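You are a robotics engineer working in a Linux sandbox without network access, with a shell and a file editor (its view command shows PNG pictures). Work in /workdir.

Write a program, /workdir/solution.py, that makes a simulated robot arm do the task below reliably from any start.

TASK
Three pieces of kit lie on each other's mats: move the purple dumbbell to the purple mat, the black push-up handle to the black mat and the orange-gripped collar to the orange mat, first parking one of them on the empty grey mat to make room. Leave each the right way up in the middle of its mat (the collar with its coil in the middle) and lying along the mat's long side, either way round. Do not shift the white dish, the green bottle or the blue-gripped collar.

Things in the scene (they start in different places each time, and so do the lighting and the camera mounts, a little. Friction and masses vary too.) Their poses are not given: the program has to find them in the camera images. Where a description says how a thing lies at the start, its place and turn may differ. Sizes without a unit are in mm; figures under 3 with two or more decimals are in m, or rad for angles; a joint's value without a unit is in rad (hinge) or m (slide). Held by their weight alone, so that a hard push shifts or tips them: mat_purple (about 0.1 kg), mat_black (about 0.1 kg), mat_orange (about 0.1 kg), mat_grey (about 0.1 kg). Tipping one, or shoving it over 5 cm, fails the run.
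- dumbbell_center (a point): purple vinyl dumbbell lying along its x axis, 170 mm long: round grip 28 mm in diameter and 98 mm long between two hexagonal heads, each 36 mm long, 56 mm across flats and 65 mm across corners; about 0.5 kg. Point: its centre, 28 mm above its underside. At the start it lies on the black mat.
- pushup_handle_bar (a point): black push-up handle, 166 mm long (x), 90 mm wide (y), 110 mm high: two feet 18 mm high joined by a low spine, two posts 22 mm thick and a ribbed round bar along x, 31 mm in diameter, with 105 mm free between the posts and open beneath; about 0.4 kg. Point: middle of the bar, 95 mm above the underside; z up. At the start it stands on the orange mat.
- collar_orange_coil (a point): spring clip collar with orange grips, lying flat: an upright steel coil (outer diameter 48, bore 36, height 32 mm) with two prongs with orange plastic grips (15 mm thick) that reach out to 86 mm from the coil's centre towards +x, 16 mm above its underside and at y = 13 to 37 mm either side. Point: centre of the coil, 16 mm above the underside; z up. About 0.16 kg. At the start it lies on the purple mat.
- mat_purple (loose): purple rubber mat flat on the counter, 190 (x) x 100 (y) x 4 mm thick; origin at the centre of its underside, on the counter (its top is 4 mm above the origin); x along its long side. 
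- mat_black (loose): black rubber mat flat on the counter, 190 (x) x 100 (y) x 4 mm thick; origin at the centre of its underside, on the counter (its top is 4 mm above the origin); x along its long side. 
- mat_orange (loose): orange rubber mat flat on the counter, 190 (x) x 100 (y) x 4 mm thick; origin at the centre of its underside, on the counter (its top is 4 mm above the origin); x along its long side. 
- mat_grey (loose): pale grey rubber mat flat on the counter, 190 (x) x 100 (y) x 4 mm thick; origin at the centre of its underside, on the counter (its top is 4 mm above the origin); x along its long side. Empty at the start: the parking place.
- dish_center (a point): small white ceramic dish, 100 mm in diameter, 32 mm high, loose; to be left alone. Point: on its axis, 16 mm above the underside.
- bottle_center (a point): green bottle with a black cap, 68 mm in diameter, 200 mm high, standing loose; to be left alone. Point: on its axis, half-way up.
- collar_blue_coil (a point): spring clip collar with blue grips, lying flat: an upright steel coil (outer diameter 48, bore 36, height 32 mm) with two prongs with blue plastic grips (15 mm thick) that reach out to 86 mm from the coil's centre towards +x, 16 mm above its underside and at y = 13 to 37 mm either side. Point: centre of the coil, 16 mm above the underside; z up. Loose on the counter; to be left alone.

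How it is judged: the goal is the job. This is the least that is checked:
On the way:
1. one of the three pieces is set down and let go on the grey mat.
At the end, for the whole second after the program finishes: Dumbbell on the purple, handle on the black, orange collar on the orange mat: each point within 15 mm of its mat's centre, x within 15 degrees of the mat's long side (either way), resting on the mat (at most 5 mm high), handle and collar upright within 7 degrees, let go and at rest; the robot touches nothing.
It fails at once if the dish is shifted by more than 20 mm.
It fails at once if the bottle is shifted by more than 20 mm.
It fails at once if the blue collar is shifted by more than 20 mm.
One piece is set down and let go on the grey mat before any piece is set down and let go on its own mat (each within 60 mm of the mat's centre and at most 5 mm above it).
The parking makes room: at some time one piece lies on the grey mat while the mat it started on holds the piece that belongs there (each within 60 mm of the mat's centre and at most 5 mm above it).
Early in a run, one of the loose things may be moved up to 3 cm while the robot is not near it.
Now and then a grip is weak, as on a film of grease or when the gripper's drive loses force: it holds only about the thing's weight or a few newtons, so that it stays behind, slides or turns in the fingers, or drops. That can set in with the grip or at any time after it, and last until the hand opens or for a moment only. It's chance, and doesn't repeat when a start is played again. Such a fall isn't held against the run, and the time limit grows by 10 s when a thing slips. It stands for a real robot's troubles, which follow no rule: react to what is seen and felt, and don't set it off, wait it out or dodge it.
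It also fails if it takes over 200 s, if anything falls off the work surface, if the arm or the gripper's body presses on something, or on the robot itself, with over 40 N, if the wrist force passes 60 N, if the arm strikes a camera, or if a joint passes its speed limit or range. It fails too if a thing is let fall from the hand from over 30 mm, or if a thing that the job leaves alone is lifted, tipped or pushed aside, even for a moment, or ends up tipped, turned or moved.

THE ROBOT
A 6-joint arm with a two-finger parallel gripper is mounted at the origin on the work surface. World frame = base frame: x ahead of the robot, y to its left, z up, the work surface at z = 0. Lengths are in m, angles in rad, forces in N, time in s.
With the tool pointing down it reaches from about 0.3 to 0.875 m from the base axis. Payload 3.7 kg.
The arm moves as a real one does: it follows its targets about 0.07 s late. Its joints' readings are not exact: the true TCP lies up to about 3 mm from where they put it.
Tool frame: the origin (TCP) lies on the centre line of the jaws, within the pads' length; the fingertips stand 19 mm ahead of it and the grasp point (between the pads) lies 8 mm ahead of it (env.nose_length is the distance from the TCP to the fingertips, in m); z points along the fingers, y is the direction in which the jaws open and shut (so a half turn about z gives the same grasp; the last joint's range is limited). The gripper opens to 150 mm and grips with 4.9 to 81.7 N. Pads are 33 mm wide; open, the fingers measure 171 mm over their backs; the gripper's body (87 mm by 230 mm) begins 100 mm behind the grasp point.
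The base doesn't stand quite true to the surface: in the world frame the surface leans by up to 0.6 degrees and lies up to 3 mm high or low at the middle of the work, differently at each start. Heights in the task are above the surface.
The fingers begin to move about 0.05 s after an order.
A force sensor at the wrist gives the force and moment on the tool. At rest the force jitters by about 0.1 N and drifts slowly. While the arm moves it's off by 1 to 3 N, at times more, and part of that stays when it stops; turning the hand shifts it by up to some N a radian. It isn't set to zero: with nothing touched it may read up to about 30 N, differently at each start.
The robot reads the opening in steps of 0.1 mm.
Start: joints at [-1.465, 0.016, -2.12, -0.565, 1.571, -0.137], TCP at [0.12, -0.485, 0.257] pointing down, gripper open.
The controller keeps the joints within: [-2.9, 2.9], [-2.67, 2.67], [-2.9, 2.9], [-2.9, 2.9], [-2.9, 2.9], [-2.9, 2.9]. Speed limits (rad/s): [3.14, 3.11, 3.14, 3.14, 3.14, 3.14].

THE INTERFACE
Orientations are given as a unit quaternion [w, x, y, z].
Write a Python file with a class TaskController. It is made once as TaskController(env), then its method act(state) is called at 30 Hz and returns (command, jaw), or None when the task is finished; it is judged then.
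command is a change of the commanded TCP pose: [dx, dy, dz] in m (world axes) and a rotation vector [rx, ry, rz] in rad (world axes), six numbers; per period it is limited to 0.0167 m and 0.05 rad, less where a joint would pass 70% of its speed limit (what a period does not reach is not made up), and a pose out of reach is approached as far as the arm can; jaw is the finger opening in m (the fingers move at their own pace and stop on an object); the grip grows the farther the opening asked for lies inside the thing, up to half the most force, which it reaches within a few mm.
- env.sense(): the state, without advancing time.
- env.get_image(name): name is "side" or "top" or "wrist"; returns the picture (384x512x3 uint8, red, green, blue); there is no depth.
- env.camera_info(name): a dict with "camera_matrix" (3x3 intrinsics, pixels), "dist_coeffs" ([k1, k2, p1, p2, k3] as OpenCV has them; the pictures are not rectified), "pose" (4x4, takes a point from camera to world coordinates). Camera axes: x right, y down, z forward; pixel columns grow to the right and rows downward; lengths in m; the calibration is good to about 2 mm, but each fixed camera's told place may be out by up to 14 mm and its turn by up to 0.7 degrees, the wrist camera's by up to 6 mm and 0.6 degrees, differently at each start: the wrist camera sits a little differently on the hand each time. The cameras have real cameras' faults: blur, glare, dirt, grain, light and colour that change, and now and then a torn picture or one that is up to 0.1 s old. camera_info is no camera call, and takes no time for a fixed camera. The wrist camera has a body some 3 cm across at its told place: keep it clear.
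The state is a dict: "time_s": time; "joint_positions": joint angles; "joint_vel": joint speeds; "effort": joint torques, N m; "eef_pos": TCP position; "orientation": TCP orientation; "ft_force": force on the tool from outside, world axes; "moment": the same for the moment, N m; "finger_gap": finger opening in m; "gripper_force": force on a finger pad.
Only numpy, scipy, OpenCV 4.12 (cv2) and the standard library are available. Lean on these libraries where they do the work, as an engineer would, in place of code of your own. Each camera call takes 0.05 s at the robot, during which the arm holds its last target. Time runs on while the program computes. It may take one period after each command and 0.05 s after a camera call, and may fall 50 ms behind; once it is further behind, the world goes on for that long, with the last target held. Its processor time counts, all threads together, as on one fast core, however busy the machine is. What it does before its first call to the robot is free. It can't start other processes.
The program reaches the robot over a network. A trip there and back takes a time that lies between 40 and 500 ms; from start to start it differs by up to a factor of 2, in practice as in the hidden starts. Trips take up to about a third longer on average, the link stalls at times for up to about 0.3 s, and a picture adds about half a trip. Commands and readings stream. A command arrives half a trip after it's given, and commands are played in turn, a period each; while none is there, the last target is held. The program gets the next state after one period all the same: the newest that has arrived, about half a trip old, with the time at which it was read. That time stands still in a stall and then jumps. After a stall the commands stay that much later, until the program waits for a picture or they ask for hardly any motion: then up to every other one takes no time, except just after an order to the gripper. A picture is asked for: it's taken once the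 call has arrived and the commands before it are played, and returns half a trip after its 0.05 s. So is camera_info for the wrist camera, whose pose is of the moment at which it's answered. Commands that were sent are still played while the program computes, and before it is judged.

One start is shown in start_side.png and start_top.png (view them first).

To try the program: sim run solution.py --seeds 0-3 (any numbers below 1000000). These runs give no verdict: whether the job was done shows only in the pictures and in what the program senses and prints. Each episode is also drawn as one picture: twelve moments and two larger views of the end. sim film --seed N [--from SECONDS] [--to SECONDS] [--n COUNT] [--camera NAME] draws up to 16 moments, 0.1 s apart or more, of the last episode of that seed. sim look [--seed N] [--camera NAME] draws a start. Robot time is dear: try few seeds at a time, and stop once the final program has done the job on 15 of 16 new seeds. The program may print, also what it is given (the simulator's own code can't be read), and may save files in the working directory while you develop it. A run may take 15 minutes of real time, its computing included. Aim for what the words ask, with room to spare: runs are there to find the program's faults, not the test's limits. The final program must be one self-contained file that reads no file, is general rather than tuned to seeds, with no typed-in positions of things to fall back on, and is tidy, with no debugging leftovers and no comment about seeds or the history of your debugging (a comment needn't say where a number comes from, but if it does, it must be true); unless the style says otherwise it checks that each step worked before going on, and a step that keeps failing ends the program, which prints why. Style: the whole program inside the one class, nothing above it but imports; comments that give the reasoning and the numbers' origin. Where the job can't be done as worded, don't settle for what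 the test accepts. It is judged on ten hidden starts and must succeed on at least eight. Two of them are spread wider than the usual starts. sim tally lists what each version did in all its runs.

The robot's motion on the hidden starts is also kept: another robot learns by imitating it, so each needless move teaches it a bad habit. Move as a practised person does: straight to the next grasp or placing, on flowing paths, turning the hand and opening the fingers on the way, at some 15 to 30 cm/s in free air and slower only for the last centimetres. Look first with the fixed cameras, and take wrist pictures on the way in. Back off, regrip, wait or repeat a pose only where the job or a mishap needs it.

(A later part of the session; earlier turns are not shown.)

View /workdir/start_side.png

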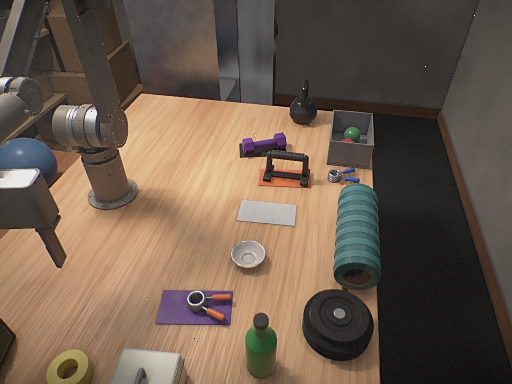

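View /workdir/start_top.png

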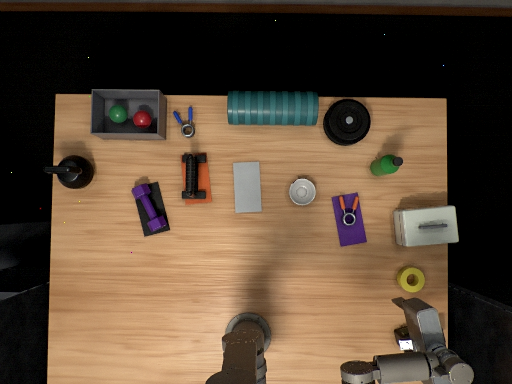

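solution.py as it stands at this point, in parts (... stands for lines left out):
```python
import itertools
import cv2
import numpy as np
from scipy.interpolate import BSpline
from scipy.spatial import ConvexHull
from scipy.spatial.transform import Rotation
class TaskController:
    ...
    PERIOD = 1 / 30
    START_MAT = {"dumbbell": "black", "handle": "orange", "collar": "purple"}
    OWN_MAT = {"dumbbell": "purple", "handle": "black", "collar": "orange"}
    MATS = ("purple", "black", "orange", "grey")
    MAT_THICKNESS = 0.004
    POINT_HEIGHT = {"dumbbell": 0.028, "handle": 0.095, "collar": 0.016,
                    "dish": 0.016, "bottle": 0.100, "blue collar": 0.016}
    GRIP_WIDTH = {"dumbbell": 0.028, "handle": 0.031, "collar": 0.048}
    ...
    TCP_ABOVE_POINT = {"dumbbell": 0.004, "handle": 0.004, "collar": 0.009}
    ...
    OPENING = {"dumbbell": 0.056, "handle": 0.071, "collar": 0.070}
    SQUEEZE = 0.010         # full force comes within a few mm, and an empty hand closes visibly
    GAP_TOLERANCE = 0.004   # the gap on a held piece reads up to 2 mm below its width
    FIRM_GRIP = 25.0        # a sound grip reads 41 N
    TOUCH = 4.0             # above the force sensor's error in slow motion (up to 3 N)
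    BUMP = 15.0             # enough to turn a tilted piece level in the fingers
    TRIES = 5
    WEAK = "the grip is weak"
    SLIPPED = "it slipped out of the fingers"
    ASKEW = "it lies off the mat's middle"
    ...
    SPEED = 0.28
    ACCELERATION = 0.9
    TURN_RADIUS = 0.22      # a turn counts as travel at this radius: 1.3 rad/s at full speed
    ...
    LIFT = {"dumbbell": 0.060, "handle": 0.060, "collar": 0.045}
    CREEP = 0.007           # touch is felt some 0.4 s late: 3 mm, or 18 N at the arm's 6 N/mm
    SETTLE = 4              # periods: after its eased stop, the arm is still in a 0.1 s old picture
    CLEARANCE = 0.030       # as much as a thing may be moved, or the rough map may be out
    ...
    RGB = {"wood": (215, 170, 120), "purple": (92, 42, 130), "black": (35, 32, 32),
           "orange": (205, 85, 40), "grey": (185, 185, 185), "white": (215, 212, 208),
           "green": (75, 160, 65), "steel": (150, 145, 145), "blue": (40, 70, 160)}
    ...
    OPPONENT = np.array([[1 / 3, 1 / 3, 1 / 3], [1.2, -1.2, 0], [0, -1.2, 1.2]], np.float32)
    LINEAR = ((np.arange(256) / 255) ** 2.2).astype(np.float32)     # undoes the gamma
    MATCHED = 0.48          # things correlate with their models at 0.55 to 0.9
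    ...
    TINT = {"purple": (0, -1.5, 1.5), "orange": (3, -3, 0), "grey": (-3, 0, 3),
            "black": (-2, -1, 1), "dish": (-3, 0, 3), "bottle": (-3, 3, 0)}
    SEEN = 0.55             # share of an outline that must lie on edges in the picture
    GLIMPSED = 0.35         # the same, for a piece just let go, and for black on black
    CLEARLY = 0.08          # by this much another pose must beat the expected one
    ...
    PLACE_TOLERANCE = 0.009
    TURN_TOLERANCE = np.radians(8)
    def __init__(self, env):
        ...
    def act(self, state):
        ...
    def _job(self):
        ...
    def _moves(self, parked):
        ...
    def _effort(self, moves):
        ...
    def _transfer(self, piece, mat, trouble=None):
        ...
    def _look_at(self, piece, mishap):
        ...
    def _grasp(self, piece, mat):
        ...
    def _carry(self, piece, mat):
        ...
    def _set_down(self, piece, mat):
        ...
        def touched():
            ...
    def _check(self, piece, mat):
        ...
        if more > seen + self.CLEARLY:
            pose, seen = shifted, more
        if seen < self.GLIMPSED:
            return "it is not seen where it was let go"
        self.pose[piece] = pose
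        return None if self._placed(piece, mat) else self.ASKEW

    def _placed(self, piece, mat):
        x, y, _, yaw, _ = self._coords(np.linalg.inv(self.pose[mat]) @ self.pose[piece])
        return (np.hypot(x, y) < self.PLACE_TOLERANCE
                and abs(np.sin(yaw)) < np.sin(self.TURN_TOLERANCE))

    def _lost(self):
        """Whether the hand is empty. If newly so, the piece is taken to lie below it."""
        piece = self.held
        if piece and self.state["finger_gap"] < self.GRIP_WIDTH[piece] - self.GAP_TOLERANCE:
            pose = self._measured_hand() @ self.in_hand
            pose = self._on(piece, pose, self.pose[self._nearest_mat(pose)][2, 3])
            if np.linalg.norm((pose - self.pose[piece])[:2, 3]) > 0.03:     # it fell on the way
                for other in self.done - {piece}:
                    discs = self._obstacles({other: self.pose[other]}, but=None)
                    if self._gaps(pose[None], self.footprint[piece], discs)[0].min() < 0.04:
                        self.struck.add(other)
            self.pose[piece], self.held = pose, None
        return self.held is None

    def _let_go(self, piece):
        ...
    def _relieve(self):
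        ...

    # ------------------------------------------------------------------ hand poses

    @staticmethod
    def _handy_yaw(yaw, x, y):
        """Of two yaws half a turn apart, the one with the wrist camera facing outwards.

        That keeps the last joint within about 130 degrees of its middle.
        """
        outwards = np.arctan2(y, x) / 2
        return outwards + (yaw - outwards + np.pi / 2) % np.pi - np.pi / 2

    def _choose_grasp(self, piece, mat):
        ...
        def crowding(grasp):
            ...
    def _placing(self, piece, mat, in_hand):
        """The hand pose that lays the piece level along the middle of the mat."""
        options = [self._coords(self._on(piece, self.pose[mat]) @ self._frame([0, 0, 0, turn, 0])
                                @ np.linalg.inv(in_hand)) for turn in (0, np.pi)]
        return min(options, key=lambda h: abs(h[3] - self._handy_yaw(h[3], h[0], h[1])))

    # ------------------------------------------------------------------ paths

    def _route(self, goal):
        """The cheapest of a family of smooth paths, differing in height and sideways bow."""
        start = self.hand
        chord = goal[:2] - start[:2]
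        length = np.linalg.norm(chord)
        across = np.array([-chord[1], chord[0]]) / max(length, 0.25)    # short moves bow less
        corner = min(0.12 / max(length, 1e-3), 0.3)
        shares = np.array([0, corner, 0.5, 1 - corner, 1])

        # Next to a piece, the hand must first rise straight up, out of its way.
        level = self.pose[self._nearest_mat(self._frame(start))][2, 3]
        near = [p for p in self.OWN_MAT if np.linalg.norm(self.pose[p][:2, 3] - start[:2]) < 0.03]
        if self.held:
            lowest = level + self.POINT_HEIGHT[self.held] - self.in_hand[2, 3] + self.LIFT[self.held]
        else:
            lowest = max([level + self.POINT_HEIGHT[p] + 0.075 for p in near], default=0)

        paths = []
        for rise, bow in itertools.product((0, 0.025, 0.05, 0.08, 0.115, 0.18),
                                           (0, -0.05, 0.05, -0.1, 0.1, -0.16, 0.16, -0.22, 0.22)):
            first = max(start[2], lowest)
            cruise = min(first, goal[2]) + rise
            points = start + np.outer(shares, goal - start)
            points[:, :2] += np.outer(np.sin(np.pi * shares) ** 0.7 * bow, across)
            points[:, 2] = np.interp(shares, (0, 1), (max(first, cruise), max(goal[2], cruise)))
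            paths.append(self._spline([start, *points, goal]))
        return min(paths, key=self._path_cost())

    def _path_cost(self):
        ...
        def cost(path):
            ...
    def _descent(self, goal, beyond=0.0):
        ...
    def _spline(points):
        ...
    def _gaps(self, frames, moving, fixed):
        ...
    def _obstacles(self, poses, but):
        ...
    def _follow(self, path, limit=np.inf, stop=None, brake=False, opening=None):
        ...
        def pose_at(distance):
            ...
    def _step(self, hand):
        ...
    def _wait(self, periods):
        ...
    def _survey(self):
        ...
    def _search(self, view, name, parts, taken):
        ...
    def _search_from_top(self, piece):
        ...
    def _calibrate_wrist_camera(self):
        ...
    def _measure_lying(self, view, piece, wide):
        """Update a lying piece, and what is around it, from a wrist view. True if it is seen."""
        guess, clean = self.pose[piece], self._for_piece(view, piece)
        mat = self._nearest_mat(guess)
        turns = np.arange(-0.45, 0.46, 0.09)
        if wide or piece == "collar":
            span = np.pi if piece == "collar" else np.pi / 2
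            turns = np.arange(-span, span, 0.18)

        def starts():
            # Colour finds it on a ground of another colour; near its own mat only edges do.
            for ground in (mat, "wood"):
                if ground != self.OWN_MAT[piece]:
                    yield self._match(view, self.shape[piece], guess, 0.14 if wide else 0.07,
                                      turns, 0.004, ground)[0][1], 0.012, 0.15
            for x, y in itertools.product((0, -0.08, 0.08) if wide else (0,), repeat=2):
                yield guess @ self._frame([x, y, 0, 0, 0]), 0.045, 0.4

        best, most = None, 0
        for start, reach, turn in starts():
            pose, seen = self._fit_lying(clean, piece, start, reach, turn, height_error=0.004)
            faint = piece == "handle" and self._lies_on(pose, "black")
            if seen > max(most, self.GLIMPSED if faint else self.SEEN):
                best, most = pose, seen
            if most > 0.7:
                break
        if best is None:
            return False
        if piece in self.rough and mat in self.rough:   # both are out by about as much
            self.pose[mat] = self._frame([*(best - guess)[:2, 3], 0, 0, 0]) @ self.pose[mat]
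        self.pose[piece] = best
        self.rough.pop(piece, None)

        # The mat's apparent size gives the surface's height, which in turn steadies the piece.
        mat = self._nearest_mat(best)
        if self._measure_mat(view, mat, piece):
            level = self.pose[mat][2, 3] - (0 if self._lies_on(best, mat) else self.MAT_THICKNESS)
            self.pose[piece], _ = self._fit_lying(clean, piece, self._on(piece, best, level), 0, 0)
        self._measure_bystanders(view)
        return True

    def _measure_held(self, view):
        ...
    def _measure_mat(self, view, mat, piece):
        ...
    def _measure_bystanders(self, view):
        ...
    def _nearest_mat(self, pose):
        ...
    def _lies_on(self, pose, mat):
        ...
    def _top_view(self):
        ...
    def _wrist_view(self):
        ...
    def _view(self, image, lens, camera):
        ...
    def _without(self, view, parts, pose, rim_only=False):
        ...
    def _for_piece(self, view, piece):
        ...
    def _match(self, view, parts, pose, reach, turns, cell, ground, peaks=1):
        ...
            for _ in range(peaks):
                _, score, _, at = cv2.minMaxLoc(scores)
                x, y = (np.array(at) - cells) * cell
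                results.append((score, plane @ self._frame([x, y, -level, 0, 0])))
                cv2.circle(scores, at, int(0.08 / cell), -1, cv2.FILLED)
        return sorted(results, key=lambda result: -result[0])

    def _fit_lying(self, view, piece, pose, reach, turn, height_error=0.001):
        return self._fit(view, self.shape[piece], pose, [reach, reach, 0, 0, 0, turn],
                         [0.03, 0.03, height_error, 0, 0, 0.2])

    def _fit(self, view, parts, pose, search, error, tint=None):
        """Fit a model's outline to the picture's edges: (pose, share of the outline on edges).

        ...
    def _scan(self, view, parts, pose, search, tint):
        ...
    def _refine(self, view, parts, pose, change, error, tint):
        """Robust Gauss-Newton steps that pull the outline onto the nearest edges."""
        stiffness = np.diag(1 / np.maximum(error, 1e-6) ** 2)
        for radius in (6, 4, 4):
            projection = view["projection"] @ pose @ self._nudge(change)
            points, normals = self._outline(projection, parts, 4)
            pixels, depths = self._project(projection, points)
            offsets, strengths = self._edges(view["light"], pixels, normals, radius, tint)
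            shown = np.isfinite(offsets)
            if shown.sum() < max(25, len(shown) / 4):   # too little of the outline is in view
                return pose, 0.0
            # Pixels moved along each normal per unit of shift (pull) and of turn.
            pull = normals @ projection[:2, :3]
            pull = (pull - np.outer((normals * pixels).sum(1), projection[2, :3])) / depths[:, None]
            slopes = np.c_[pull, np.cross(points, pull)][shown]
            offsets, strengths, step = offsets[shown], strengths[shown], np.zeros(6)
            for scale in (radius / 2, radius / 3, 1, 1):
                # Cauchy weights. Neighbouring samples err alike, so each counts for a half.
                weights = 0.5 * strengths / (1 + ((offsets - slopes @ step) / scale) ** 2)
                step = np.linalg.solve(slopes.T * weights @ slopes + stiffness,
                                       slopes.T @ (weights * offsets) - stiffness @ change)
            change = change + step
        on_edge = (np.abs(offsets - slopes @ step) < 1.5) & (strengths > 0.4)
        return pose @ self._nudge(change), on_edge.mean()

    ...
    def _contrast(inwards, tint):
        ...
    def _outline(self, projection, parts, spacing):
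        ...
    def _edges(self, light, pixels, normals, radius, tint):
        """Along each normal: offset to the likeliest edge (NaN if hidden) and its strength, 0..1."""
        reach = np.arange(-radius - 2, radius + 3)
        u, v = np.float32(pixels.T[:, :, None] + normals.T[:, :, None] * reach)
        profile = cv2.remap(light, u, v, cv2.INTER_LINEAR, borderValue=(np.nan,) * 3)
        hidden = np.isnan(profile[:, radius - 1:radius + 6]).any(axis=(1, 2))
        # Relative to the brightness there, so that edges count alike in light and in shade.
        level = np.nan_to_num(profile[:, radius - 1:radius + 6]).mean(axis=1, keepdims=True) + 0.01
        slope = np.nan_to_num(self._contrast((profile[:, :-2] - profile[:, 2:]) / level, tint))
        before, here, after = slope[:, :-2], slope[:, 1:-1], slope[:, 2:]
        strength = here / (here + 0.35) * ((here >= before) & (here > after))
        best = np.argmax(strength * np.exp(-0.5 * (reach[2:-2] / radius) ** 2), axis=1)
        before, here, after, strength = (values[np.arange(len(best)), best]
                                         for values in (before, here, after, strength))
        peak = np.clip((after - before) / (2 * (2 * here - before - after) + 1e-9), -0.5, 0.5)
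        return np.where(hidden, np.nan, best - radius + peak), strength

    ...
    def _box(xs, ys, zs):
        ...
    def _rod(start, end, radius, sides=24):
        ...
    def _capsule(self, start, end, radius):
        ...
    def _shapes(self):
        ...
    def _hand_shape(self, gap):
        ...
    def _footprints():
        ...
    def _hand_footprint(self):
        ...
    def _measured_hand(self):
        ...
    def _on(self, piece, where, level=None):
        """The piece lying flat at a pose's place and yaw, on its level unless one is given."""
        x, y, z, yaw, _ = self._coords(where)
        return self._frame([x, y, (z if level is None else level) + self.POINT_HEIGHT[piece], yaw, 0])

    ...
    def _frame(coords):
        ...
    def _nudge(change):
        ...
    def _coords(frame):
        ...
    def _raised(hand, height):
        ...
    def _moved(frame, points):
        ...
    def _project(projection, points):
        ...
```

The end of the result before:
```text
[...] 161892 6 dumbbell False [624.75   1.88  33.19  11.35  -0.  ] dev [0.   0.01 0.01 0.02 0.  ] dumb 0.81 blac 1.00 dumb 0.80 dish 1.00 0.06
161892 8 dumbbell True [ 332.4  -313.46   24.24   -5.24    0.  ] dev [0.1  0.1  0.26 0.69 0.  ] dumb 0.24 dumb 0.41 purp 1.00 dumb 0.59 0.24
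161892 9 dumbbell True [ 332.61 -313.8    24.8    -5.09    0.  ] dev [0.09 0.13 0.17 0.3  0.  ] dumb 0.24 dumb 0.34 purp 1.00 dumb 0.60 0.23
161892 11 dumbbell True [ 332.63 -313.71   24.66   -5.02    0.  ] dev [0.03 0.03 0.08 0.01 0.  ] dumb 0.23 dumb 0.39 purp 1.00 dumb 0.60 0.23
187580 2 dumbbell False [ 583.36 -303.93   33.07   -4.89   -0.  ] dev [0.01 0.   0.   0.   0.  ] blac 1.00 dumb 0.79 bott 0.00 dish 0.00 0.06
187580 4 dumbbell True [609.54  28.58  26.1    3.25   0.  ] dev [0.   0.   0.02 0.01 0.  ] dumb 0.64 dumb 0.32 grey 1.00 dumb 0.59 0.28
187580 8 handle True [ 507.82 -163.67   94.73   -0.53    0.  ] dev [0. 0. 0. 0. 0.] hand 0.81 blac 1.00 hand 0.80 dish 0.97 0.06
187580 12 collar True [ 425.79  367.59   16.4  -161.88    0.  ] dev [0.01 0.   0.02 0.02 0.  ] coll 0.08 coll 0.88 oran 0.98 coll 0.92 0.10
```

```bash
cd /workdir; python3 - <<'E'
s=open('solution.py').read()
def rep(a,b,n=1):
    global s
    assert s.count(a)==n,(a,s.count(a)); s=s.replace(a,b)
rep("len(shown) / 4","len(shown) / 8")
rep('''            pose, seen = self._fit_lying(clean, piece, start, reach, turn, height_error=0.004)
''','''            tilt = 0.06 if wide else 0      # a fallen piece may lie across a mat's edge
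            pose, seen = self._fit(clean, self.shape[piece], start, [reach, reach, 0, 0, 0, turn],
                                   [0.03, 0.03, 0.004, tilt, tilt / 3, 0.2])
''')
rep('''    def _fit_lying(self, view, piece, pose, reach, turn, height_error=0.001):
''','''    def _fit_lying(self, view, piece, pose, reach, turn):
        """Fit a piece that lies level at a known height."""
''')
rep("[0.03, 0.03, height_error, 0, 0, 0.2]","[0.03, 0.03, 0.001, 0, 0, 0.2]")
open('solution.py','w').write(s)
E
python3 t_replay.py | cut -c1-170; awk 'length>100{print FILENAME": "FNR}' solution.py; sed -n 1,620p solution.py
```

```text
237723 5 collar False [ 595.65 -303.7    21.4  -152.14    0.  ] dev [0. 0. 0. 0. 0.] coll 0.92 purp 1.00 coll 0.92 bott 0.98 0.09
237723 8 dumbbell False [470.78 274.93  33.19 -11.28  -0.  ] dev [0.   0.   0.01 0.   0.  ] dumb 0.84 blac 1.00 dumb 0.87 dish 0.97 0.06
243453 5 dumbbell False [516.91  19.23  31.6    3.28  -0.  ] dev [0.01 0.   0.04 0.   0.  ] dumb 0.88 blac 0.96 dumb 0.88 dish 1.00 0.06
250121 9 handle True [432.4  -69.78  94.17 -23.1    0.  ] dev [0. 0. 0. 0. 0.] hand 0.87 oran 1.00 hand 0.88 0.07
791209 2 handle False [ 467.34 -425.66   92.45  -22.97   -0.  ] dev [0.01 0.   0.01 0.   0.  ] hand 0.84 oran 1.00 hand 0.85 bott 0.00 0.06
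791209 3 handle True [425.94 -59.74  92.28 -11.15  -0.  ] dev [0.03 0.02 0.29 0.02 0.  ] hand 0.22 blac 0.81 hand 0.67 dish 0.92 0.34
791209 7 collar True [nan nan nan nan nan] dev [nan nan nan nan nan] coll 0.28 coll 0.12 coll 0.00 coll 0.20 0.28
791209 8 collar True [nan nan nan nan nan] dev [nan nan nan nan nan] coll 0.21 coll 0.13 coll 0.00 coll 0.19 0.26
791209 10 collar True [nan nan nan nan nan] dev [nan nan nan nan nan] coll 0.22 coll 0.11 coll 0.00 coll 0.18 0.23
791209 12 collar True [nan nan nan nan nan] dev [nan nan nan nan nan] coll 0.27 coll 0.12 coll 0.00 coll 0.20 0.23
791209 13 collar True [nan nan nan nan nan] dev [nan nan nan nan nan] coll 0.13 coll 0.26 coll 0.23 coll 0.32 0.25
791209 14 collar True [nan nan nan nan nan] dev [nan nan nan nan nan] coll 0.13 coll 0.21 coll 0.18 coll 0.32 0.25
791209 15 collar True [nan nan nan nan nan] dev [nan nan nan nan nan] coll 0.15 coll 0.28 coll 0.17 coll 0.32 0.23
791209 16 collar True [nan nan nan nan nan] dev [nan nan nan nan nan] coll 0.11 coll 0.29 coll 0.16 coll 0.23 0.26
161892 3 collar True [365.16 353.86  17.11  16.99  -0.  ] dev [nan nan nan nan nan] coll 0.96 grey 1.00 coll 0.97 0.10
161892 6 dumbbell False [624.75   1.88  33.19  11.35  -0.  ] dev [0.   0.01 0.01 0.02 0.  ] dumb 0.81 blac 1.00 dumb 0.80 dish 1.00 0.05
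161892 8 dumbbell True [ 332.41 -313.42   24.2    -5.4     0.  ] dev [0.08 0.08 0.22 0.44 0.  ] dumb 0.16 dumb 0.95 purp 1.00 dumb 0.60 0.12
161892 9 dumbbell True [ 332.71 -313.62   24.51   -5.87    0.  ] dev [0.01 0.02 0.03 0.11 0.  ] dumb 0.15 dumb 0.96 purp 1.00 dumb 0.59 0.12
161892 11 dumbbell True [ 332.64 -313.62   24.59   -5.56    0.  ] dev [0.   0.   0.03 0.13 0.  ] dumb 0.18 dumb 0.97 purp 1.00 dumb 0.60 0.12
187580 2 dumbbell False [ 583.36 -303.93   33.07   -4.89   -0.  ] dev [0.01 0.   0.   0.   0.  ] blac 1.00 dumb 0.79 bott 0.98 dish 0.00 0.06
187580 4 dumbbell True [609.54  28.57  26.1    3.26   0.  ] dev [0.13 0.03 0.11 0.05 0.  ] dumb 0.89 grey 1.00 dumb 0.59 0.07
187580 8 handle True [ 507.82 -163.66   94.72   -0.53    0.  ] dev [0.   0.   0.01 0.   0.  ] hand 0.81 blac 1.00 hand 0.80 dish 0.97 0.07
187580 12 collar True [ 425.79  367.58   16.43 -161.86    0.  ] dev [0.01 0.01 0.03 0.   0.  ] coll 0.06 coll 0.88 oran 0.98 coll 0.92 0.12
solution.py: 341
solution.py: 597
solution.py: 815
solution.py: 932
import itertools

import cv2
import numpy as np
from scipy.interpolate import BSpline
from scipy.spatial import ConvexHull
from scipy.spatial.transform import Rotation


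class TaskController:
    """Moves three pieces of gym kit to their own mats, parking one on the grey mat first.

    The top camera gives a rough map (it may be 30 mm out). Each grasp and each placing is
    aimed from one wrist picture taken on the way in, by fitting the outlines of 3D models.
    A placing ends by touch, and is checked in a picture taken as the fingers open.

    A thing's pose is a 4x4 matrix at the point named in the task (a mat's: the middle of its
    top). The hand's pose is (x, y, z, yaw, pitch) of a frame at the TCP with z up the fingers,
    y across the jaws and x towards the wrist camera. Units are m, rad, N and s, unless a
    comment says mm. The job is a generator that yields one command per period.
    """

    # ---- From the task's description.
    PERIOD = 1 / 30
    START_MAT = {"dumbbell": "black", "handle": "orange", "collar": "purple"}
    OWN_MAT = {"dumbbell": "purple", "handle": "black", "collar": "orange"}
    MATS = ("purple", "black", "orange", "grey")
    MAT_THICKNESS = 0.004
    POINT_HEIGHT = {"dumbbell": 0.028, "handle": 0.095, "collar": 0.016,
                    "dish": 0.016, "bottle": 0.100, "blue collar": 0.016}
    GRIP_WIDTH = {"dumbbell": 0.028, "handle": 0.031, "collar": 0.048}

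    # ---- Grasping.
    # TCP above the piece's point. The fingertips, 19 mm lower, then reach 15 mm past a bar's
    # axis, and stay 6 mm above the mat beside the collar's coil.
    TCP_ABOVE_POINT = {"dumbbell": 0.004, "handle": 0.004, "collar": 0.009}
    # At least 11 mm to spare each side; down at the mat, the fingers stay within its width.
    OPENING = {"dumbbell": 0.056, "handle": 0.071, "collar": 0.070}
    SQUEEZE = 0.010         # full force comes within a few mm, and an empty hand closes visibly
    GAP_TOLERANCE = 0.004   # the gap on a held piece reads up to 2 mm below its width
    FIRM_GRIP = 25.0        # a sound grip reads 41 N
    TOUCH = 4.0             # above the force sensor's error in slow motion (up to 3 N)
    BUMP = 15.0             # enough to turn a tilted piece level in the fingers
    TRIES = 5
    WEAK = "the grip is weak"
    SLIPPED = "it slipped out of the fingers"
    ASKEW = "it lies off the mat's middle"

    # ---- Motion.
    SPEED = 0.28
    ACCELERATION = 0.9
    TURN_RADIUS = 0.22      # a turn counts as travel at this radius: 1.3 rad/s at full speed
    # Carrying height: the fingertips clear a piece that stays behind, and a drop is short.
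    LIFT = {"dumbbell": 0.060, "handle": 0.060, "collar": 0.045}
    CREEP = 0.007           # touch is felt some 0.4 s late: 3 mm, or 18 N at the arm's 6 N/mm
    SETTLE = 4              # periods: after its eased stop, the arm is still in a 0.1 s old picture
    CLEARANCE = 0.030       # as much as a thing may be moved, or the rough map may be out

    # ---- Vision.
    # Typical colours in the top camera. Normalised correlation needs only their contrasts.
    RGB = {"wood": (215, 170, 120), "purple": (92, 42, 130), "black": (35, 32, 32),
           "orange": (205, 85, 40), "grey": (185, 185, 185), "white": (215, 212, 208),
           "green": (75, 160, 65), "steel": (150, 145, 145), "blue": (40, 70, 160)}
    # Brightness and two colour differences, so that hue counts for more than shading.
    OPPONENT = np.array([[1 / 3, 1 / 3, 1 / 3], [1.2, -1.2, 0], [0, -1.2, 1.2]], np.float32)
    LINEAR = ((np.arange(256) / 255) ** 2.2).astype(np.float32)     # undoes the gamma
    MATCHED = 0.48          # things correlate with their models at 0.55 to 0.9
    # How a thing differs from wood, as weights on R, G, B. Those that sum to zero are blind to
    # shadows and grain.
    TINT = {"purple": (0, -1.5, 1.5), "orange": (3, -3, 0), "grey": (-3, 0, 3),
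            "black": (-2, -1, 1), "dish": (-3, 0, 3), "bottle": (-3, 3, 0)}
    SEEN = 0.55             # share of an outline that must lie on edges in the picture
    GLIMPSED = 0.35         # the same, for a piece just let go, and for black on black
    CLEARLY = 0.08          # by this much another pose must beat the expected one
    # A placing is redone beyond what the task allows (15 mm, 15 degrees) less the fit's error.
    PLACE_TOLERANCE = 0.009
    TURN_TOLERANCE = np.radians(8)

    def __init__(self, env):
        cv2.setNumThreads(1)    # the processor time of all threads counts
        self.env = env
        self.shape = self._shapes()
        self.footprint = self._footprints()
        self.pose = {}          # best known pose of each thing
        self.rough = {}         # top-camera poses of what the wrist camera has not seen yet
        self.map_errors = []    # (place, wrist minus top camera's reading) at the mats seen
        self.mount = None       # wrist camera in the hand's frame
        self.lens = None
        self.state = None
        self.hand = None        # commanded pose
        self.jaw = None         # commanded opening
        self.held = None        # name of the piece in the hand
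        self.in_hand = None     # its pose in the hand's frame
        self.done = set()       # pieces on their own mats
        self.struck = set()     # those of them that a falling piece may have hit
        self.steps = self._job()

    def act(self, state):
        self.state = state
        try:
            return next(self.steps), self.jaw
        except StopIteration:
            return None
        except RuntimeError as reason:
            print(f"Stopped: {reason}")
            return None

    # ------------------------------------------------------------------ the job

    def _job(self):
        self.hand = self._coords(self._measured_hand())
        self.jaw = self.state["finger_gap"]
        self._survey()
        self._calibrate_wrist_camera()
        for piece, mat in min(map(self._moves, self.OWN_MAT), key=self._effort):
            yield from self._transfer(piece, mat)
            if mat == self.OWN_MAT[piece]:
                self.done.add(piece)
        while self.struck:
            piece = self.struck.pop()
            yield from self._transfer(piece, self.OWN_MAT[piece], trouble="it may have been hit")
        yield from self._follow(self._spline([self.hand, self._raised(self.hand, 0.07)]))
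        print("Done: each piece lies on its own mat.")

    def _moves(self, parked):
        """The four moves that follow from parking this piece: each fills the mat just freed."""
        owner = {mat: piece for piece, mat in self.OWN_MAT.items()}
        moves, piece = [(parked, "grey")], parked
        for _ in range(3):
            free = self.START_MAT[piece]
            piece = owner[free]
            moves.append((piece, free))
        return moves

    def _effort(self, moves):
        """Length of a plan, plus surcharges for its risks."""
        poses, at = dict(self.pose), self.hand[:2]
        effort = 0.3 * (moves[0][0] == "handle")    # it alone can topple: rather carry it once
        for piece, mat in moves:
            start, end = poses[piece][:2, 3], poses[mat][:2, 3]
            effort += np.linalg.norm(start - at) + np.linalg.norm(end - start)
            poses[piece], at = self._on(piece, poses[mat]), end
            # A piece that has yet to move may jut over this mat.
            others = self._obstacles({p: poses[p] for p in self.OWN_MAT}, but=piece)
            aside, _ = self._gaps(poses[piece][None], self.footprint[piece], others)
            effort += 100 * max(0, 0.01 - aside.min())
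        return effort

    def _transfer(self, piece, mat, trouble=None):
        """Look, grasp, carry, set down and check. Each step returns its trouble, if any."""
        for _ in range(self.TRIES):
            # If the piece lies measured between the open fingers, it is gripped again at once.
            if trouble not in (self.WEAK, self.ASKEW):
                yield from self._look_at(piece, mishap=trouble is not None)
                if trouble and self._placed(piece, mat):
                    return
            trouble = ((yield from self._grasp(piece, mat))
                       or (yield from self._carry(piece, mat))
                       or (yield from self._set_down(piece, mat))
                       or self._check(piece, mat))
            if not trouble:
                return
            print(f"{piece} to the {mat} mat: {trouble}")
        raise RuntimeError(f"the {piece} is not on the {mat} mat after {self.TRIES} tries")

    def _look_at(self, piece, mishap):
        """Go to just above the piece, and measure it and the mat it lies on."""
        if mishap:
            self.jaw = self.OPENING[piece]
        # From 90 mm above the piece and 35 mm short of it, a whole mat shows beyond the fingers.
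        # After a mishap the piece may be elsewhere: from higher up more shows.
        for attempt, height in enumerate((0.14, 0.2, 0.14) if mishap else (0.09, 0.14, 0.14)):
            if attempt == 2:
                self._search_from_top(piece)
            x, y, z, yaw, _ = self._coords(self.pose[piece])
            yaw = self._handy_yaw(yaw, x, y)
            hover = np.array([x - 0.035 * np.cos(yaw), y - 0.035 * np.sin(yaw), z + height, yaw, 0])
            yield from self._follow(self._route(hover), opening=self.OPENING[piece])
            yield from self._wait(self.SETTLE)
            if self._measure_lying(self._wrist_view(), piece, wide=height > 0.1):
                return
        raise RuntimeError(f"the {piece} cannot be found lying the right way up")

    def _grasp(self, piece, mat):
        grasp = self._choose_grasp(piece, mat)
        force = self.state["ft_force"][2]
        path = self._descent(grasp)
        landed = yield from self._follow(
            path, limit=0.03 + 4 * (path[:, 2] - grasp[2]),
            stop=lambda: self.state["ft_force"][2] - force > self.BUMP)
        if not landed:
            yield from self._relieve()
            return "the fingers met something on the way down"
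        width = self.GRIP_WIDTH[piece]
        self.jaw = width - self.SQUEEZE
        for _ in range(45):     # closing takes 0.3 s, a trip and a stall up to 1 s more
            yield from self._wait(1)
            gripped = abs(self.state["finger_gap"] - width) < self.GAP_TOLERANCE
            if gripped and self.state["gripper_force"] > self.FIRM_GRIP:
                self.held = piece
                self.in_hand = np.linalg.inv(self._frame(grasp)) @ self.pose[piece]
                return None
        yield from self._let_go(piece)
        return self.WEAK if gripped else "the fingers did not close on it"

    def _carry(self, piece, mat):
        """Bring the piece to just above the mat; measure the mat, and the piece in the hand."""
        for higher in (0, 0.04, 0.08):
            # 15 mm short of the goal, the mat's far end shows beyond the piece.
            hover = self._raised(self._placing(piece, mat, self.in_hand), self.LIFT[piece] + higher)
            hover[:2] -= 0.015 * np.array([np.cos(hover[3]), np.sin(hover[3])])
            yield from self._follow(self._route(hover), stop=self._lost, brake=True)
            if self.held:
                yield from self._wait(self.SETTLE)
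                view = self._wrist_view()
            if self._lost():
                return self.SLIPPED
            self._measure_held(view)
            if self._measure_mat(view, mat, piece):
                self._measure_bystanders(view)
                return None
        raise RuntimeError(f"the {mat} mat cannot be found")

    def _set_down(self, piece, mat):
        """Lower the piece, creeping from just above the expected height until it is felt."""
        goal = self._placing(piece, mat, self.in_hand)
        force = self.state["ft_force"][2]
        path = self._descent(goal, beyond=0.012)
        above = np.maximum(path[:, 2] - goal[2] - 0.001, 0)

        def touched():
            # Well above the mat, a light touch is one end of a tilted piece: press it level.
< truncated lines 260-387 >
...r round the counter is not modelled: stay between the mats and the base.
        free = ConvexHull([self.pose[m][:2, 3] for m in self.MATS] + [self.hand[:2], (0, 0)])

        def cost(path):
            path = path[::3]
            steps = np.linalg.norm(np.gradient(path[:, :3], axis=0), axis=1)
            frames = self._frame(path)
            gap = np.maximum(*self._gaps(frames, hand, others)).min(axis=(1, 2))
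            rate = np.ones(len(path))
            if self.held:
                load = frames @ self.in_hand
                aside, above = self._gaps(load, self.footprint[self.held], others)
                gap = np.minimum(gap, np.maximum(aside, above).min(axis=(1, 2)))
                # A weight is better carried past things than over them, and low.
                rate += 2.0 * (aside.min(axis=(1, 2)) < 0.01)
                rate += 4.0 * np.maximum(path[:, 2] - path[-1, 2], 0)
            outside = (path[:, :2] @ free.equations[:, :2].T + free.equations[:, 2]).max(axis=1)
            too_close = 0.32 - np.linalg.norm(path[:, :2], axis=1)     # the reach starts at 0.3
            rate += 200 * (np.maximum(outside - 0.03, 0) + np.maximum(too_close, 0))
            rate += 20 * (np.maximum(1 - gap / self.CLEARANCE, 0)) ** 2
            return steps @ rate

        return cost

    def _descent(self, goal, beyond=0.0):
        """A path that lines up with the goal in its upper third, then drops straight to it."""
        height = self.hand[2] - goal[2]
        return self._spline([self.hand, self._raised(goal, 0.9 * height),
                             self._raised(goal, 0.4 * height), self._raised(goal, -beyond)])

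    @staticmethod
    def _spline(points):
        """Samples of the B-spline that rounds off the corners between these hand poses."""
        points = np.array(points)
        points = points[np.r_[True, np.abs(np.diff(points, axis=0)).max(axis=1) > 1e-6]]
        degree = min(2, len(points) - 1)
        knots = np.pad(np.linspace(0, 1, len(points) - degree + 1), degree, mode="edge")
        return BSpline(knots, points, degree)(np.linspace(0, 1, 91))

    def _gaps(self, frames, moving, fixed):
        """Sideways and upward gaps (frame x moving x fixed) between two sets of upright discs."""
        at = frames[:, :3, :3] @ moving[:, :3].T + frames[:, :3, 3:]
        aside = np.hypot(at[:, 0, :, None] - fixed[:, 0], at[:, 1, :, None] - fixed[:, 1])
        return aside - moving[:, 3, None] - fixed[:, 3], at[:, 2, :, None] - fixed[:, 2]

    def _obstacles(self, poses, but):
        """The discs of all things but one, as rows of (x, y, top, radius) in the world."""
        return np.vstack([np.c_[self._moved(poses[name], discs[:, [0, 1, 4]]), discs[:, 3]]
                          for name, discs in self.footprint.items()
                          if name in poses and name != but])

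    # ------------------------------------------------------------------ motion

    def _follow(self, path, limit=np.inf, stop=None, brake=False, opening=None):
        """Move along a path. Returns False if stop() cut it short.

        limit caps the speed at each sample. brake eases to a halt instead of stopping dead.
        opening is given to the fingers once they have come 60 mm, clear of the last piece.
        """
        moves = np.diff(path, axis=0) * [1, 1, 1, self.TURN_RADIUS, self.TURN_RADIUS]
        steps = np.linalg.norm(moves, axis=1) + 1e-9
        along = np.r_[0, np.cumsum(steps)]
        bend = np.linalg.norm(np.diff(moves / steps[:, None], axis=0), axis=1) / steps[1:]
        speed = np.r_[0, np.sqrt(1.5 * self.ACCELERATION / (bend + 1e-6)), 0]
        speed = np.minimum(np.minimum(speed, limit), self.SPEED)
        # No faster anywhere than the acceleration allows to and from every other sample.
        apart = np.abs(along[:, None] - along)
        speed = np.sqrt((speed ** 2 + 2 * self.ACCELERATION * apart).min(axis=1))
        times = np.r_[0, np.cumsum(2 * steps / (speed[1:] + speed[:-1]))]
        ticks = np.arange(self.PERIOD, times[-1] + self.PERIOD, self.PERIOD)
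        # A running mean over five periods takes the jerk out of starts and stops.
        progress = np.r_[np.zeros(4), np.interp(ticks, times, along), np.full(4, along[-1])]
        progress = np.convolve(progress, np.ones(5) / 5, "valid")

        def pose_at(distance):
            return np.array([np.interp(distance, along, column) for column in path.T])

        done = pace = 0.0
        for distance in progress:
            if stop and stop():
                while brake and pace > 0:
                    done, pace = done + pace, pace - 1.5 * self.ACCELERATION * self.PERIOD ** 2
                    yield self._step(pose_at(done))
                return False
            if opening and distance >= min(0.06, along[-1] / 2):
                self.jaw = opening
            done, pace = distance, distance - done
            yield self._step(pose_at(distance))
        return True

    def _step(self, hand):
        """The command that takes the commanded pose to this one."""
        turn = self._frame(hand)[:3, :3] @ self._frame(self.hand)[:3, :3].T
        command = np.r_[hand[:3] - self.hand[:3], Rotation.from_matrix(turn).as_rotvec()]
        self.hand = hand
        return command

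    def _wait(self, periods):
        for _ in range(periods):
            yield np.zeros(6)

    # ------------------------------------------------------------------ measuring

    def _survey(self):
        """Map everything roughly from the top camera."""
        riders = {mat: piece for piece, mat in self.START_MAT.items() if piece != "collar"}
        for _ in range(self.TRIES):
            view, found = self._top_view(), {}
            # The most distinct things first: what they cover is then ruled out for the rest.
            for name in ("black", "orange", "purple", "grey", "dish", "bottle", "blue collar"):
                parts = list(self.shape[name])
                if name in riders:      # these two pieces cover most of their mats
                    lift = [0, 0, self.POINT_HEIGHT[riders[name]]]
                    parts += [(points + lift, c) for points, c in self.shape[riders[name]]]
                score, pose = self._search(view, name, parts, found.values())
                if score > self.MATCHED:
                    found[name] = pose
            # The blue collar may be missed where it juts over the counter's edge, out of the way.
            missing = [name for name in (*self.MATS, "dish", "bottle") if name not in found]
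            if not missing:
                break
        if set(missing) & set(self.MATS):
            raise RuntimeError(f"the top camera does not show: {', '.join(missing)}")
        for piece, mat in self.START_MAT.items():
            turns = np.arange(-3.14, 3.14, 0.2) if piece == "collar" else np.arange(-0.6, 0.61, 0.1)
            found[piece] = self._match(view, self.shape[piece], self._on(piece, found[mat]),
                                       0.07, turns, 0.003, mat)[0][1]
        self.rough, self.pose = found, dict(found)

    def _search(self, view, name, parts, taken):
        """Best (score, pose) of a model anywhere within the arm's reach in a top view."""
        is_round = name in ("dish", "bottle")
        span = np.pi if "collar" in name else np.pi / 2
        turns = [0] if is_round else np.arange(-span, span, 0.35)
        middle = self._frame([0.55, 0, self.POINT_HEIGHT.get(name, self.MAT_THICKNESS), 0, 0])
        taken, results = [pose[:2, 3] for pose in taken], []
        for _, pose in self._match(view, parts, middle, 0.62, turns, 0.008, "wood", peaks=5):
            at = pose[:2, 3]
            if (len(results) < 4 and at[0] > 0.1 and 0.25 < np.linalg.norm(at) < 1.0
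                    and all(np.linalg.norm(at - other) > 0.075 for other in taken)):
                taken.append(at)
                turns = [0] if is_round else np.arange(-0.24, 0.25, 0.08)
                results.append(self._match(view, parts, pose, 0.03, turns, 0.004, "wood")[0])
        return max(results, key=lambda result: result[0], default=(0, middle))

    def _search_from_top(self, piece):
        """Find a piece that has got away from the wrist camera; clear matches only."""
        taken = [pose for name, pose in self.pose.items()
                 if name == self.OWN_MAT[piece] or name not in (piece, *self.MATS)]
        score, pose = self._search(self._top_view(), piece, self.shape[piece], taken)
        if score > 0.6:
            self.pose[piece] = pose

    def _calibrate_wrist_camera(self):
        """Correct the camera's told mount (up to 6 mm out) by where it sees the hand itself."""
        self.lens = self.env.camera_info("wrist")
        self.state = self.env.sense()
        self.mount = np.linalg.inv(self._measured_hand()) @ self.lens["pose"]
        parts = [(self._moved(np.linalg.inv(self.mount), points), colour)
                 for points, colour in self._hand_shape(self.state["finger_gap"])]
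        for _ in range(self.TRIES):
            view = self._view(self.env.get_image("wrist"), self.lens, np.eye(4))
            shift, seen = self._fit(view, parts, np.eye(4), [0.007, 0.007, 0.006, 0, 0, 0],
                                    [0.004, 0.004, 0.004, 0.006, 0.006, 0.006])
            if seen > self.SEEN:
                self.mount = self.mount @ np.linalg.inv(shift)
                return
        raise RuntimeError("the wrist camera does not show the fingers")

    def _measure_lying(self, view, piece, wide):
        """Update a lying piece, and what is around it, from a wrist view. True if it is seen."""
        guess, clean = self.pose[piece], self._for_piece(view, piece)
        mat = self._nearest_mat(guess)
        turns = np.arange(-0.45, 0.46, 0.09)
        if wide or piece == "collar":
            span = np.pi if piece == "collar" else np.pi / 2
            turns = np.arange(-span, span, 0.18)

        def starts():
            # Colour finds it on a ground of another colour; near its own mat only edges do.
            for ground in (mat, "wood"):
                if ground != self.OWN_MAT[piece]:
                    yield self._match(view, self.shape[piece], guess, 0.14 if wide else 0.07,
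                                      turns, 0.004, ground)[0][1], 0.012, 0.15
            for x, y in itertools.product((0, -0.08, 0.08) if wide else (0,), repeat=2):
                yield guess @ self._frame([x, y, 0, 0, 0]), 0.045, 0.4

        best, most = None, 0
        for start, reach, turn in starts():
            tilt = 0.06 if wide else 0      # a fallen piece may lie across a mat's edge
            pose, seen = self._fit(clean, self.shape[piece], start, [reach, reach, 0, 0, 0, turn],
                                   [0.03, 0.03, 0.004, tilt, tilt / 3, 0.2])
            faint = piece == "handle" and self._lies_on(pose, "black")
            if seen > max(most, self.GLIMPSED if faint else self.SEEN):
                best, most = pose, seen
            if most > 0.7:
                break
        if best is None:
            return False
        if piece in self.rough and mat in self.rough:   # both are out by about as much
            self.pose[mat] = self._frame([*(best - guess)[:2, 3], 0, 0, 0]) @ self.pose[mat]
        self.pose[piece] = best
        self.rough.pop(piece, None)

        # The mat's apparent size gives the surface's height, which in turn steadies the piece.
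        mat = self._nearest_mat(best)
        if self._measure_mat(view, mat, piece):
            level = self.pose[mat][2, 3] - (0 if self._lies_on(best, mat) else self.MAT_THICKNESS)
            self.pose[piece], _ = self._fit_lying(clean, piece, self._on(piece, best, level), 0, 0)
        self._measure_bystanders(view)
        return True

    def _measure_held(self, view):
        """Update the piece's pose in the hand: it may have slid down, tilted or turned."""
        hand, parts = view["hand"], self.shape[self.held]
        view = self._for_piece(view, self.held)
        turn = 0.2 if self.held == "collar" else 0      # flat pads keep a bar square
        pose, seen = self._fit(view, parts, hand @ self.in_hand, [0, 0, 0, 0, 0, turn],
                               [0.002, 0.002, 0, 0, 0, 0.02 + turn / 2])
        slipped, more = self._fit(view, parts, hand @ self.in_hand, [0, 0, 0.018, 0, 0.45, turn],
                                  [0.002, 0.002, 0.006, 0, 0.1, 0.02 + turn / 2])
        if seen > self.SEEN:
            self.in_hand = np.linalg.inv(hand) @ pose
        self.pose[self.held] = hand @ self.in_hand
        # From above, a slide shows only to about 5 mm: a smaller one is left to the sense of
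        # touch. A tilt is not aimed for, as the mat will turn the piece level.
        x, y, z, yaw, _ = self._coords(slipped)
        if more > max(seen + self.CLEARLY, self.SEEN) and z < self.pose[self.held][2, 3] - 0.007:
            self.in_hand = np.linalg.inv(hand) @ self._frame([x, y, z, yaw, 0])
            self.pose[self.held] = slipped

    def _measure_mat(self, view, mat, piece):
        """Update a mat, of which the piece hides a part. True if it is seen."""
        view = self._without(view, self.shape[piece], self.pose[piece])
        # A mat seen before is known in height, but may have been moved since.
        first = mat in self.rough
        pose, seen = self._fit(view, self.shape[mat], self.pose[mat],
                               [0.05, 0.05, 0, 0, 0, 0.25] if first else [0.035, 0.035, 0, 0, 0, 0.15],
                               [0.03, 0.03, 0.006 if first else 0.001, 0, 0, 0.2], self.TINT[mat])
        if seen < self.SEEN:
            return False
        self.pose[mat] = pose
        if first:
            # The top camera's error changes slowly over the counter: correct the rest of the
            # rough map by the errors found so far, the nearer ones counting most.
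            self.map_errors.append((pose[:2, 3], pose[:3, 3] - self.rough.pop(mat)[:3, 3]))
            places, errors = map(np.array, zip(*self.map_errors))
            for name, rough in self.rough.items():
                weights = 1 / (np.sum((places - rough[:2, 3]) ** 2, axis=1) + 0.01)
                self.pose[name] = self._frame([*np.average(errors, 0, weights), 0, 0]) @ rough
        return True

    def _measure_bystanders(self, view):
        """Update the dish and the bottle when they are close by and show well."""
        for name in sorted({"dish", "bottle"} & set(self.pose)):
            body, guess = self.shape[name][:1], self.pose[name]
            _, depths = self._project(view["projection"] @ guess, body[0][0])
            if np.linalg.norm((guess - view["hand"])[:2, 3]) < 0.22 and depths.min() > 0.06:
                pose, seen = self._fit(view, body, guess, [0.04, 0.04, 0, 0, 0, 0],
                                       [0.02, 0.02, 0.002, 0, 0, 0], self.TINT[name])
                if seen > 0.75:
```

```bash
cd /workdir; python3 - <<'E'
s=open('solution.py').read()
def rep(a,b,n=1):
    global s
    assert s.count(a)==n,(a,s.count(a)); s=s.replace(a,b)
def between(a,b,new):
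    global s
    i=s.index(a); j=s.index(b,i); s=s[:i]+new+s[j:]
rep("4 * (path[:, 2] - grasp[2])","4 * np.abs(path[:, 2] - grasp[2])")
rep('''    def _grasp(self, piece, mat):
''','''    def _grasp(self, piece, mat):
        """Go down round the piece, close, and check the gap and the force."""
''')
between("        for _ in range(45):","    def _carry(",'''        met = np.inf            # when the fingers reached the piece
        for _ in range(45):     # closing takes 0.3 s, a trip and a stall up to 1 s more
            yield from self._wait(1)
            gripped = abs(self.state["finger_gap"] - width) < self.GAP_TOLERANCE
            if gripped and self.state["gripper_force"] > self.FIRM_GRIP:
                self.held = piece
                self.in_hand = np.linalg.inv(self._frame(grasp)) @ self.pose[piece]
                return None
            met = min(met, self.state["time_s"]) if gripped else met
            if self.state["time_s"] - met > 0.2:    # a sound grip is firm within 0.1 s
                break
        yield from self._let_go(piece)
        return self.WEAK if gripped else "the fingers did not close on it"

''')
rep("# it alone can topple: rather carry it once","# it topples most easily: rather carry it once")
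rep("within about 130 degrees","within about 140 degrees")
between("    def _placed(","    def _lost(",'''    def _offset(self, piece, mat):
        """Distance from the mat's middle, and angle to its long side either way round."""
        x, y, _, yaw, _ = self._coords(np.linalg.inv(self.pose[mat]) @ self.pose[piece])
        return np.hypot(x, y), np.arcsin(abs(np.sin(yaw)))

    def _placed(self, piece, mat):
        distance, angle = self._offset(piece, mat)
        return distance < self.PLACE_TOLERANCE and angle < self.TURN_TOLERANCE

''')
rep('''            if mat == self.OWN_MAT[piece]:
                self.done''','''            distance, angle = self._offset(piece, mat)
            print(f"{piece} on the {mat} mat, {distance * 1000:.0f} mm and "
                  f"{np.degrees(angle):.0f} degrees off")
            if mat == self.OWN_MAT[piece]:
                self.done''')
rep('''        pose, seen = self._fit(view, self.shape[mat], self.pose[mat],
                               [0.05, 0.05, 0, 0, 0, 0.25] if first else [0.035, 0.035, 0, 0, 0, 0.15],
                               [0.03, 0.03, 0.006 if first else 0.001, 0, 0, 0.2], self.TINT[mat])
''','''        reach, turn, height_error = (0.05, 0.25, 0.006) if first else (0.035, 0.15, 0.001)
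        pose, seen = self._fit(view, self.shape[mat], self.pose[mat], [reach, reach, 0, 0, 0, turn],
                               [0.03, 0.03, height_error, 0, 0, 0.2], self.TINT[mat])
''')
rep('''"""Along each normal: offset to the likeliest edge (NaN if hidden) and its strength, 0..1."""''','''"""Along each normal: offset to the likeliest edge (NaN if hidden), and its strength."""''')
rep('''        return self._frame([x, y, (z if level is None else level) + self.POINT_HEIGHT[piece], yaw, 0])''','''        level = z if level is None else level
        return self._frame([x, y, level + self.POINT_HEIGHT[piece], yaw, 0])''')
rep('''    def _route(self, goal):
        """The cheapest of a family of smooth paths, differing in height and sideways bow."""''','''    def _route(self, goal):
        """The cheapest of a family of smooth paths, differing in height and sideways bow."""''')
rep('''        # Next to a piece, the hand must first rise straight up, out of its way.
''','''        # The hand first rises straight up: to carrying height, or until its fingertips are
        # 40 mm above the top of the piece it has let go.
''')
rep('''level + self.POINT_HEIGHT[p] + 0.075 for p in near''','''level + self.POINT_HEIGHT[p] + 0.075 for p in near''')
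s=s.replace("        # 40 mm above the top of the piece it has let go.","        # some 30 mm above the piece it has let go.")
rep('''        near = [p for p in self.OWN_MAT if np.linalg.norm(self.pose[p][:2, 3] - start[:2]) < 0.03]''','''        near = [p for p in self.OWN_MAT if np.linalg.norm(self.pose[p][:2, 3] - start[:2]) < 0.03]''')
open('solution.py','w').write(s)
E
awk 'length>100{print FNR": "$0}' solution.py; sim run solution.py --seeds 200-203
```

```text
354:             lowest = level + self.POINT_HEIGHT[self.held] - self.in_hand[2, 3] + self.LIFT[self.held]
seed 200: ran (46.08 s, 1.17 s of it while the program computed)
  peaks (forces smoothed over 0.04 s; joint_speed as a share of its limit): {'wrist_N': 30.75, 'joint_speed': 0.39}
  printed:
    handle on the grey mat, 2 mm and 0 degrees off
    collar on the orange mat, 2 mm and 0 degrees off
    dumbbell on the purple mat, 3 mm and 1 degrees off
    handle on the black mat, 5 mm and 1 degrees off
    Done: each piece lies on its own mat.
seed 201: ran (44.45 s, 1.12 s of it while the program computed)
  peaks (forces smoothed over 0.04 s; joint_speed as a share of its limit): {'wrist_N': 15.56, 'joint_speed': 0.31}
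  printed:
    handle on the grey mat, 3 mm and 0 degrees off
    collar on the orange mat, 1 mm and 0 degrees off
    dumbbell on the purple mat, 2 mm and 0 degrees off
    handle on the black mat, 1 mm and 1 degrees off
    Done: each piece lies on its own mat.
seed 202: ran (42.14 s, 1.31 s of it while the program computed)
  peaks (forces smoothed over 0.04 s; joint_speed as a share of its limit): {'wrist_N': 15.04, 'joint_speed': 0.33}
  printed:
    collar on the grey mat, 1 mm and 0 degrees off
    dumbbell on the purple mat, 3 mm and 0 degrees off
    handle on the black mat, 8 mm and 1 degrees off
    collar on the orange mat, 0 mm and 1 degrees off
    Done: each piece lies on its own mat.
seed 203: ran (48.98 s, 1.16 s of it while the program computed)
  peaks (forces smoothed over 0.04 s; joint_speed as a share of its limit): {'wrist_N': 22.07, 'joint_speed': 0.31}
  printed:
    handle on the grey mat, 2 mm and 0 degrees off
    collar on the orange mat, 2 mm and 0 degrees off
    dumbbell on the purple mat, 2 mm and 0 degrees off
    handle on the black mat, 4 mm and 0 degrees off
    Done: each piece lies on its own mat.
seed 200 drawn, picture: /workdir/pics/film_16_200.png
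seed 201 drawn, picture: /workdir/pics/film_16_201.png
seed 202 drawn, picture: /workdir/pics/film_16_202.png
seed 203 drawn, picture: /workdir/pics/film_16_203.png
4 run
```

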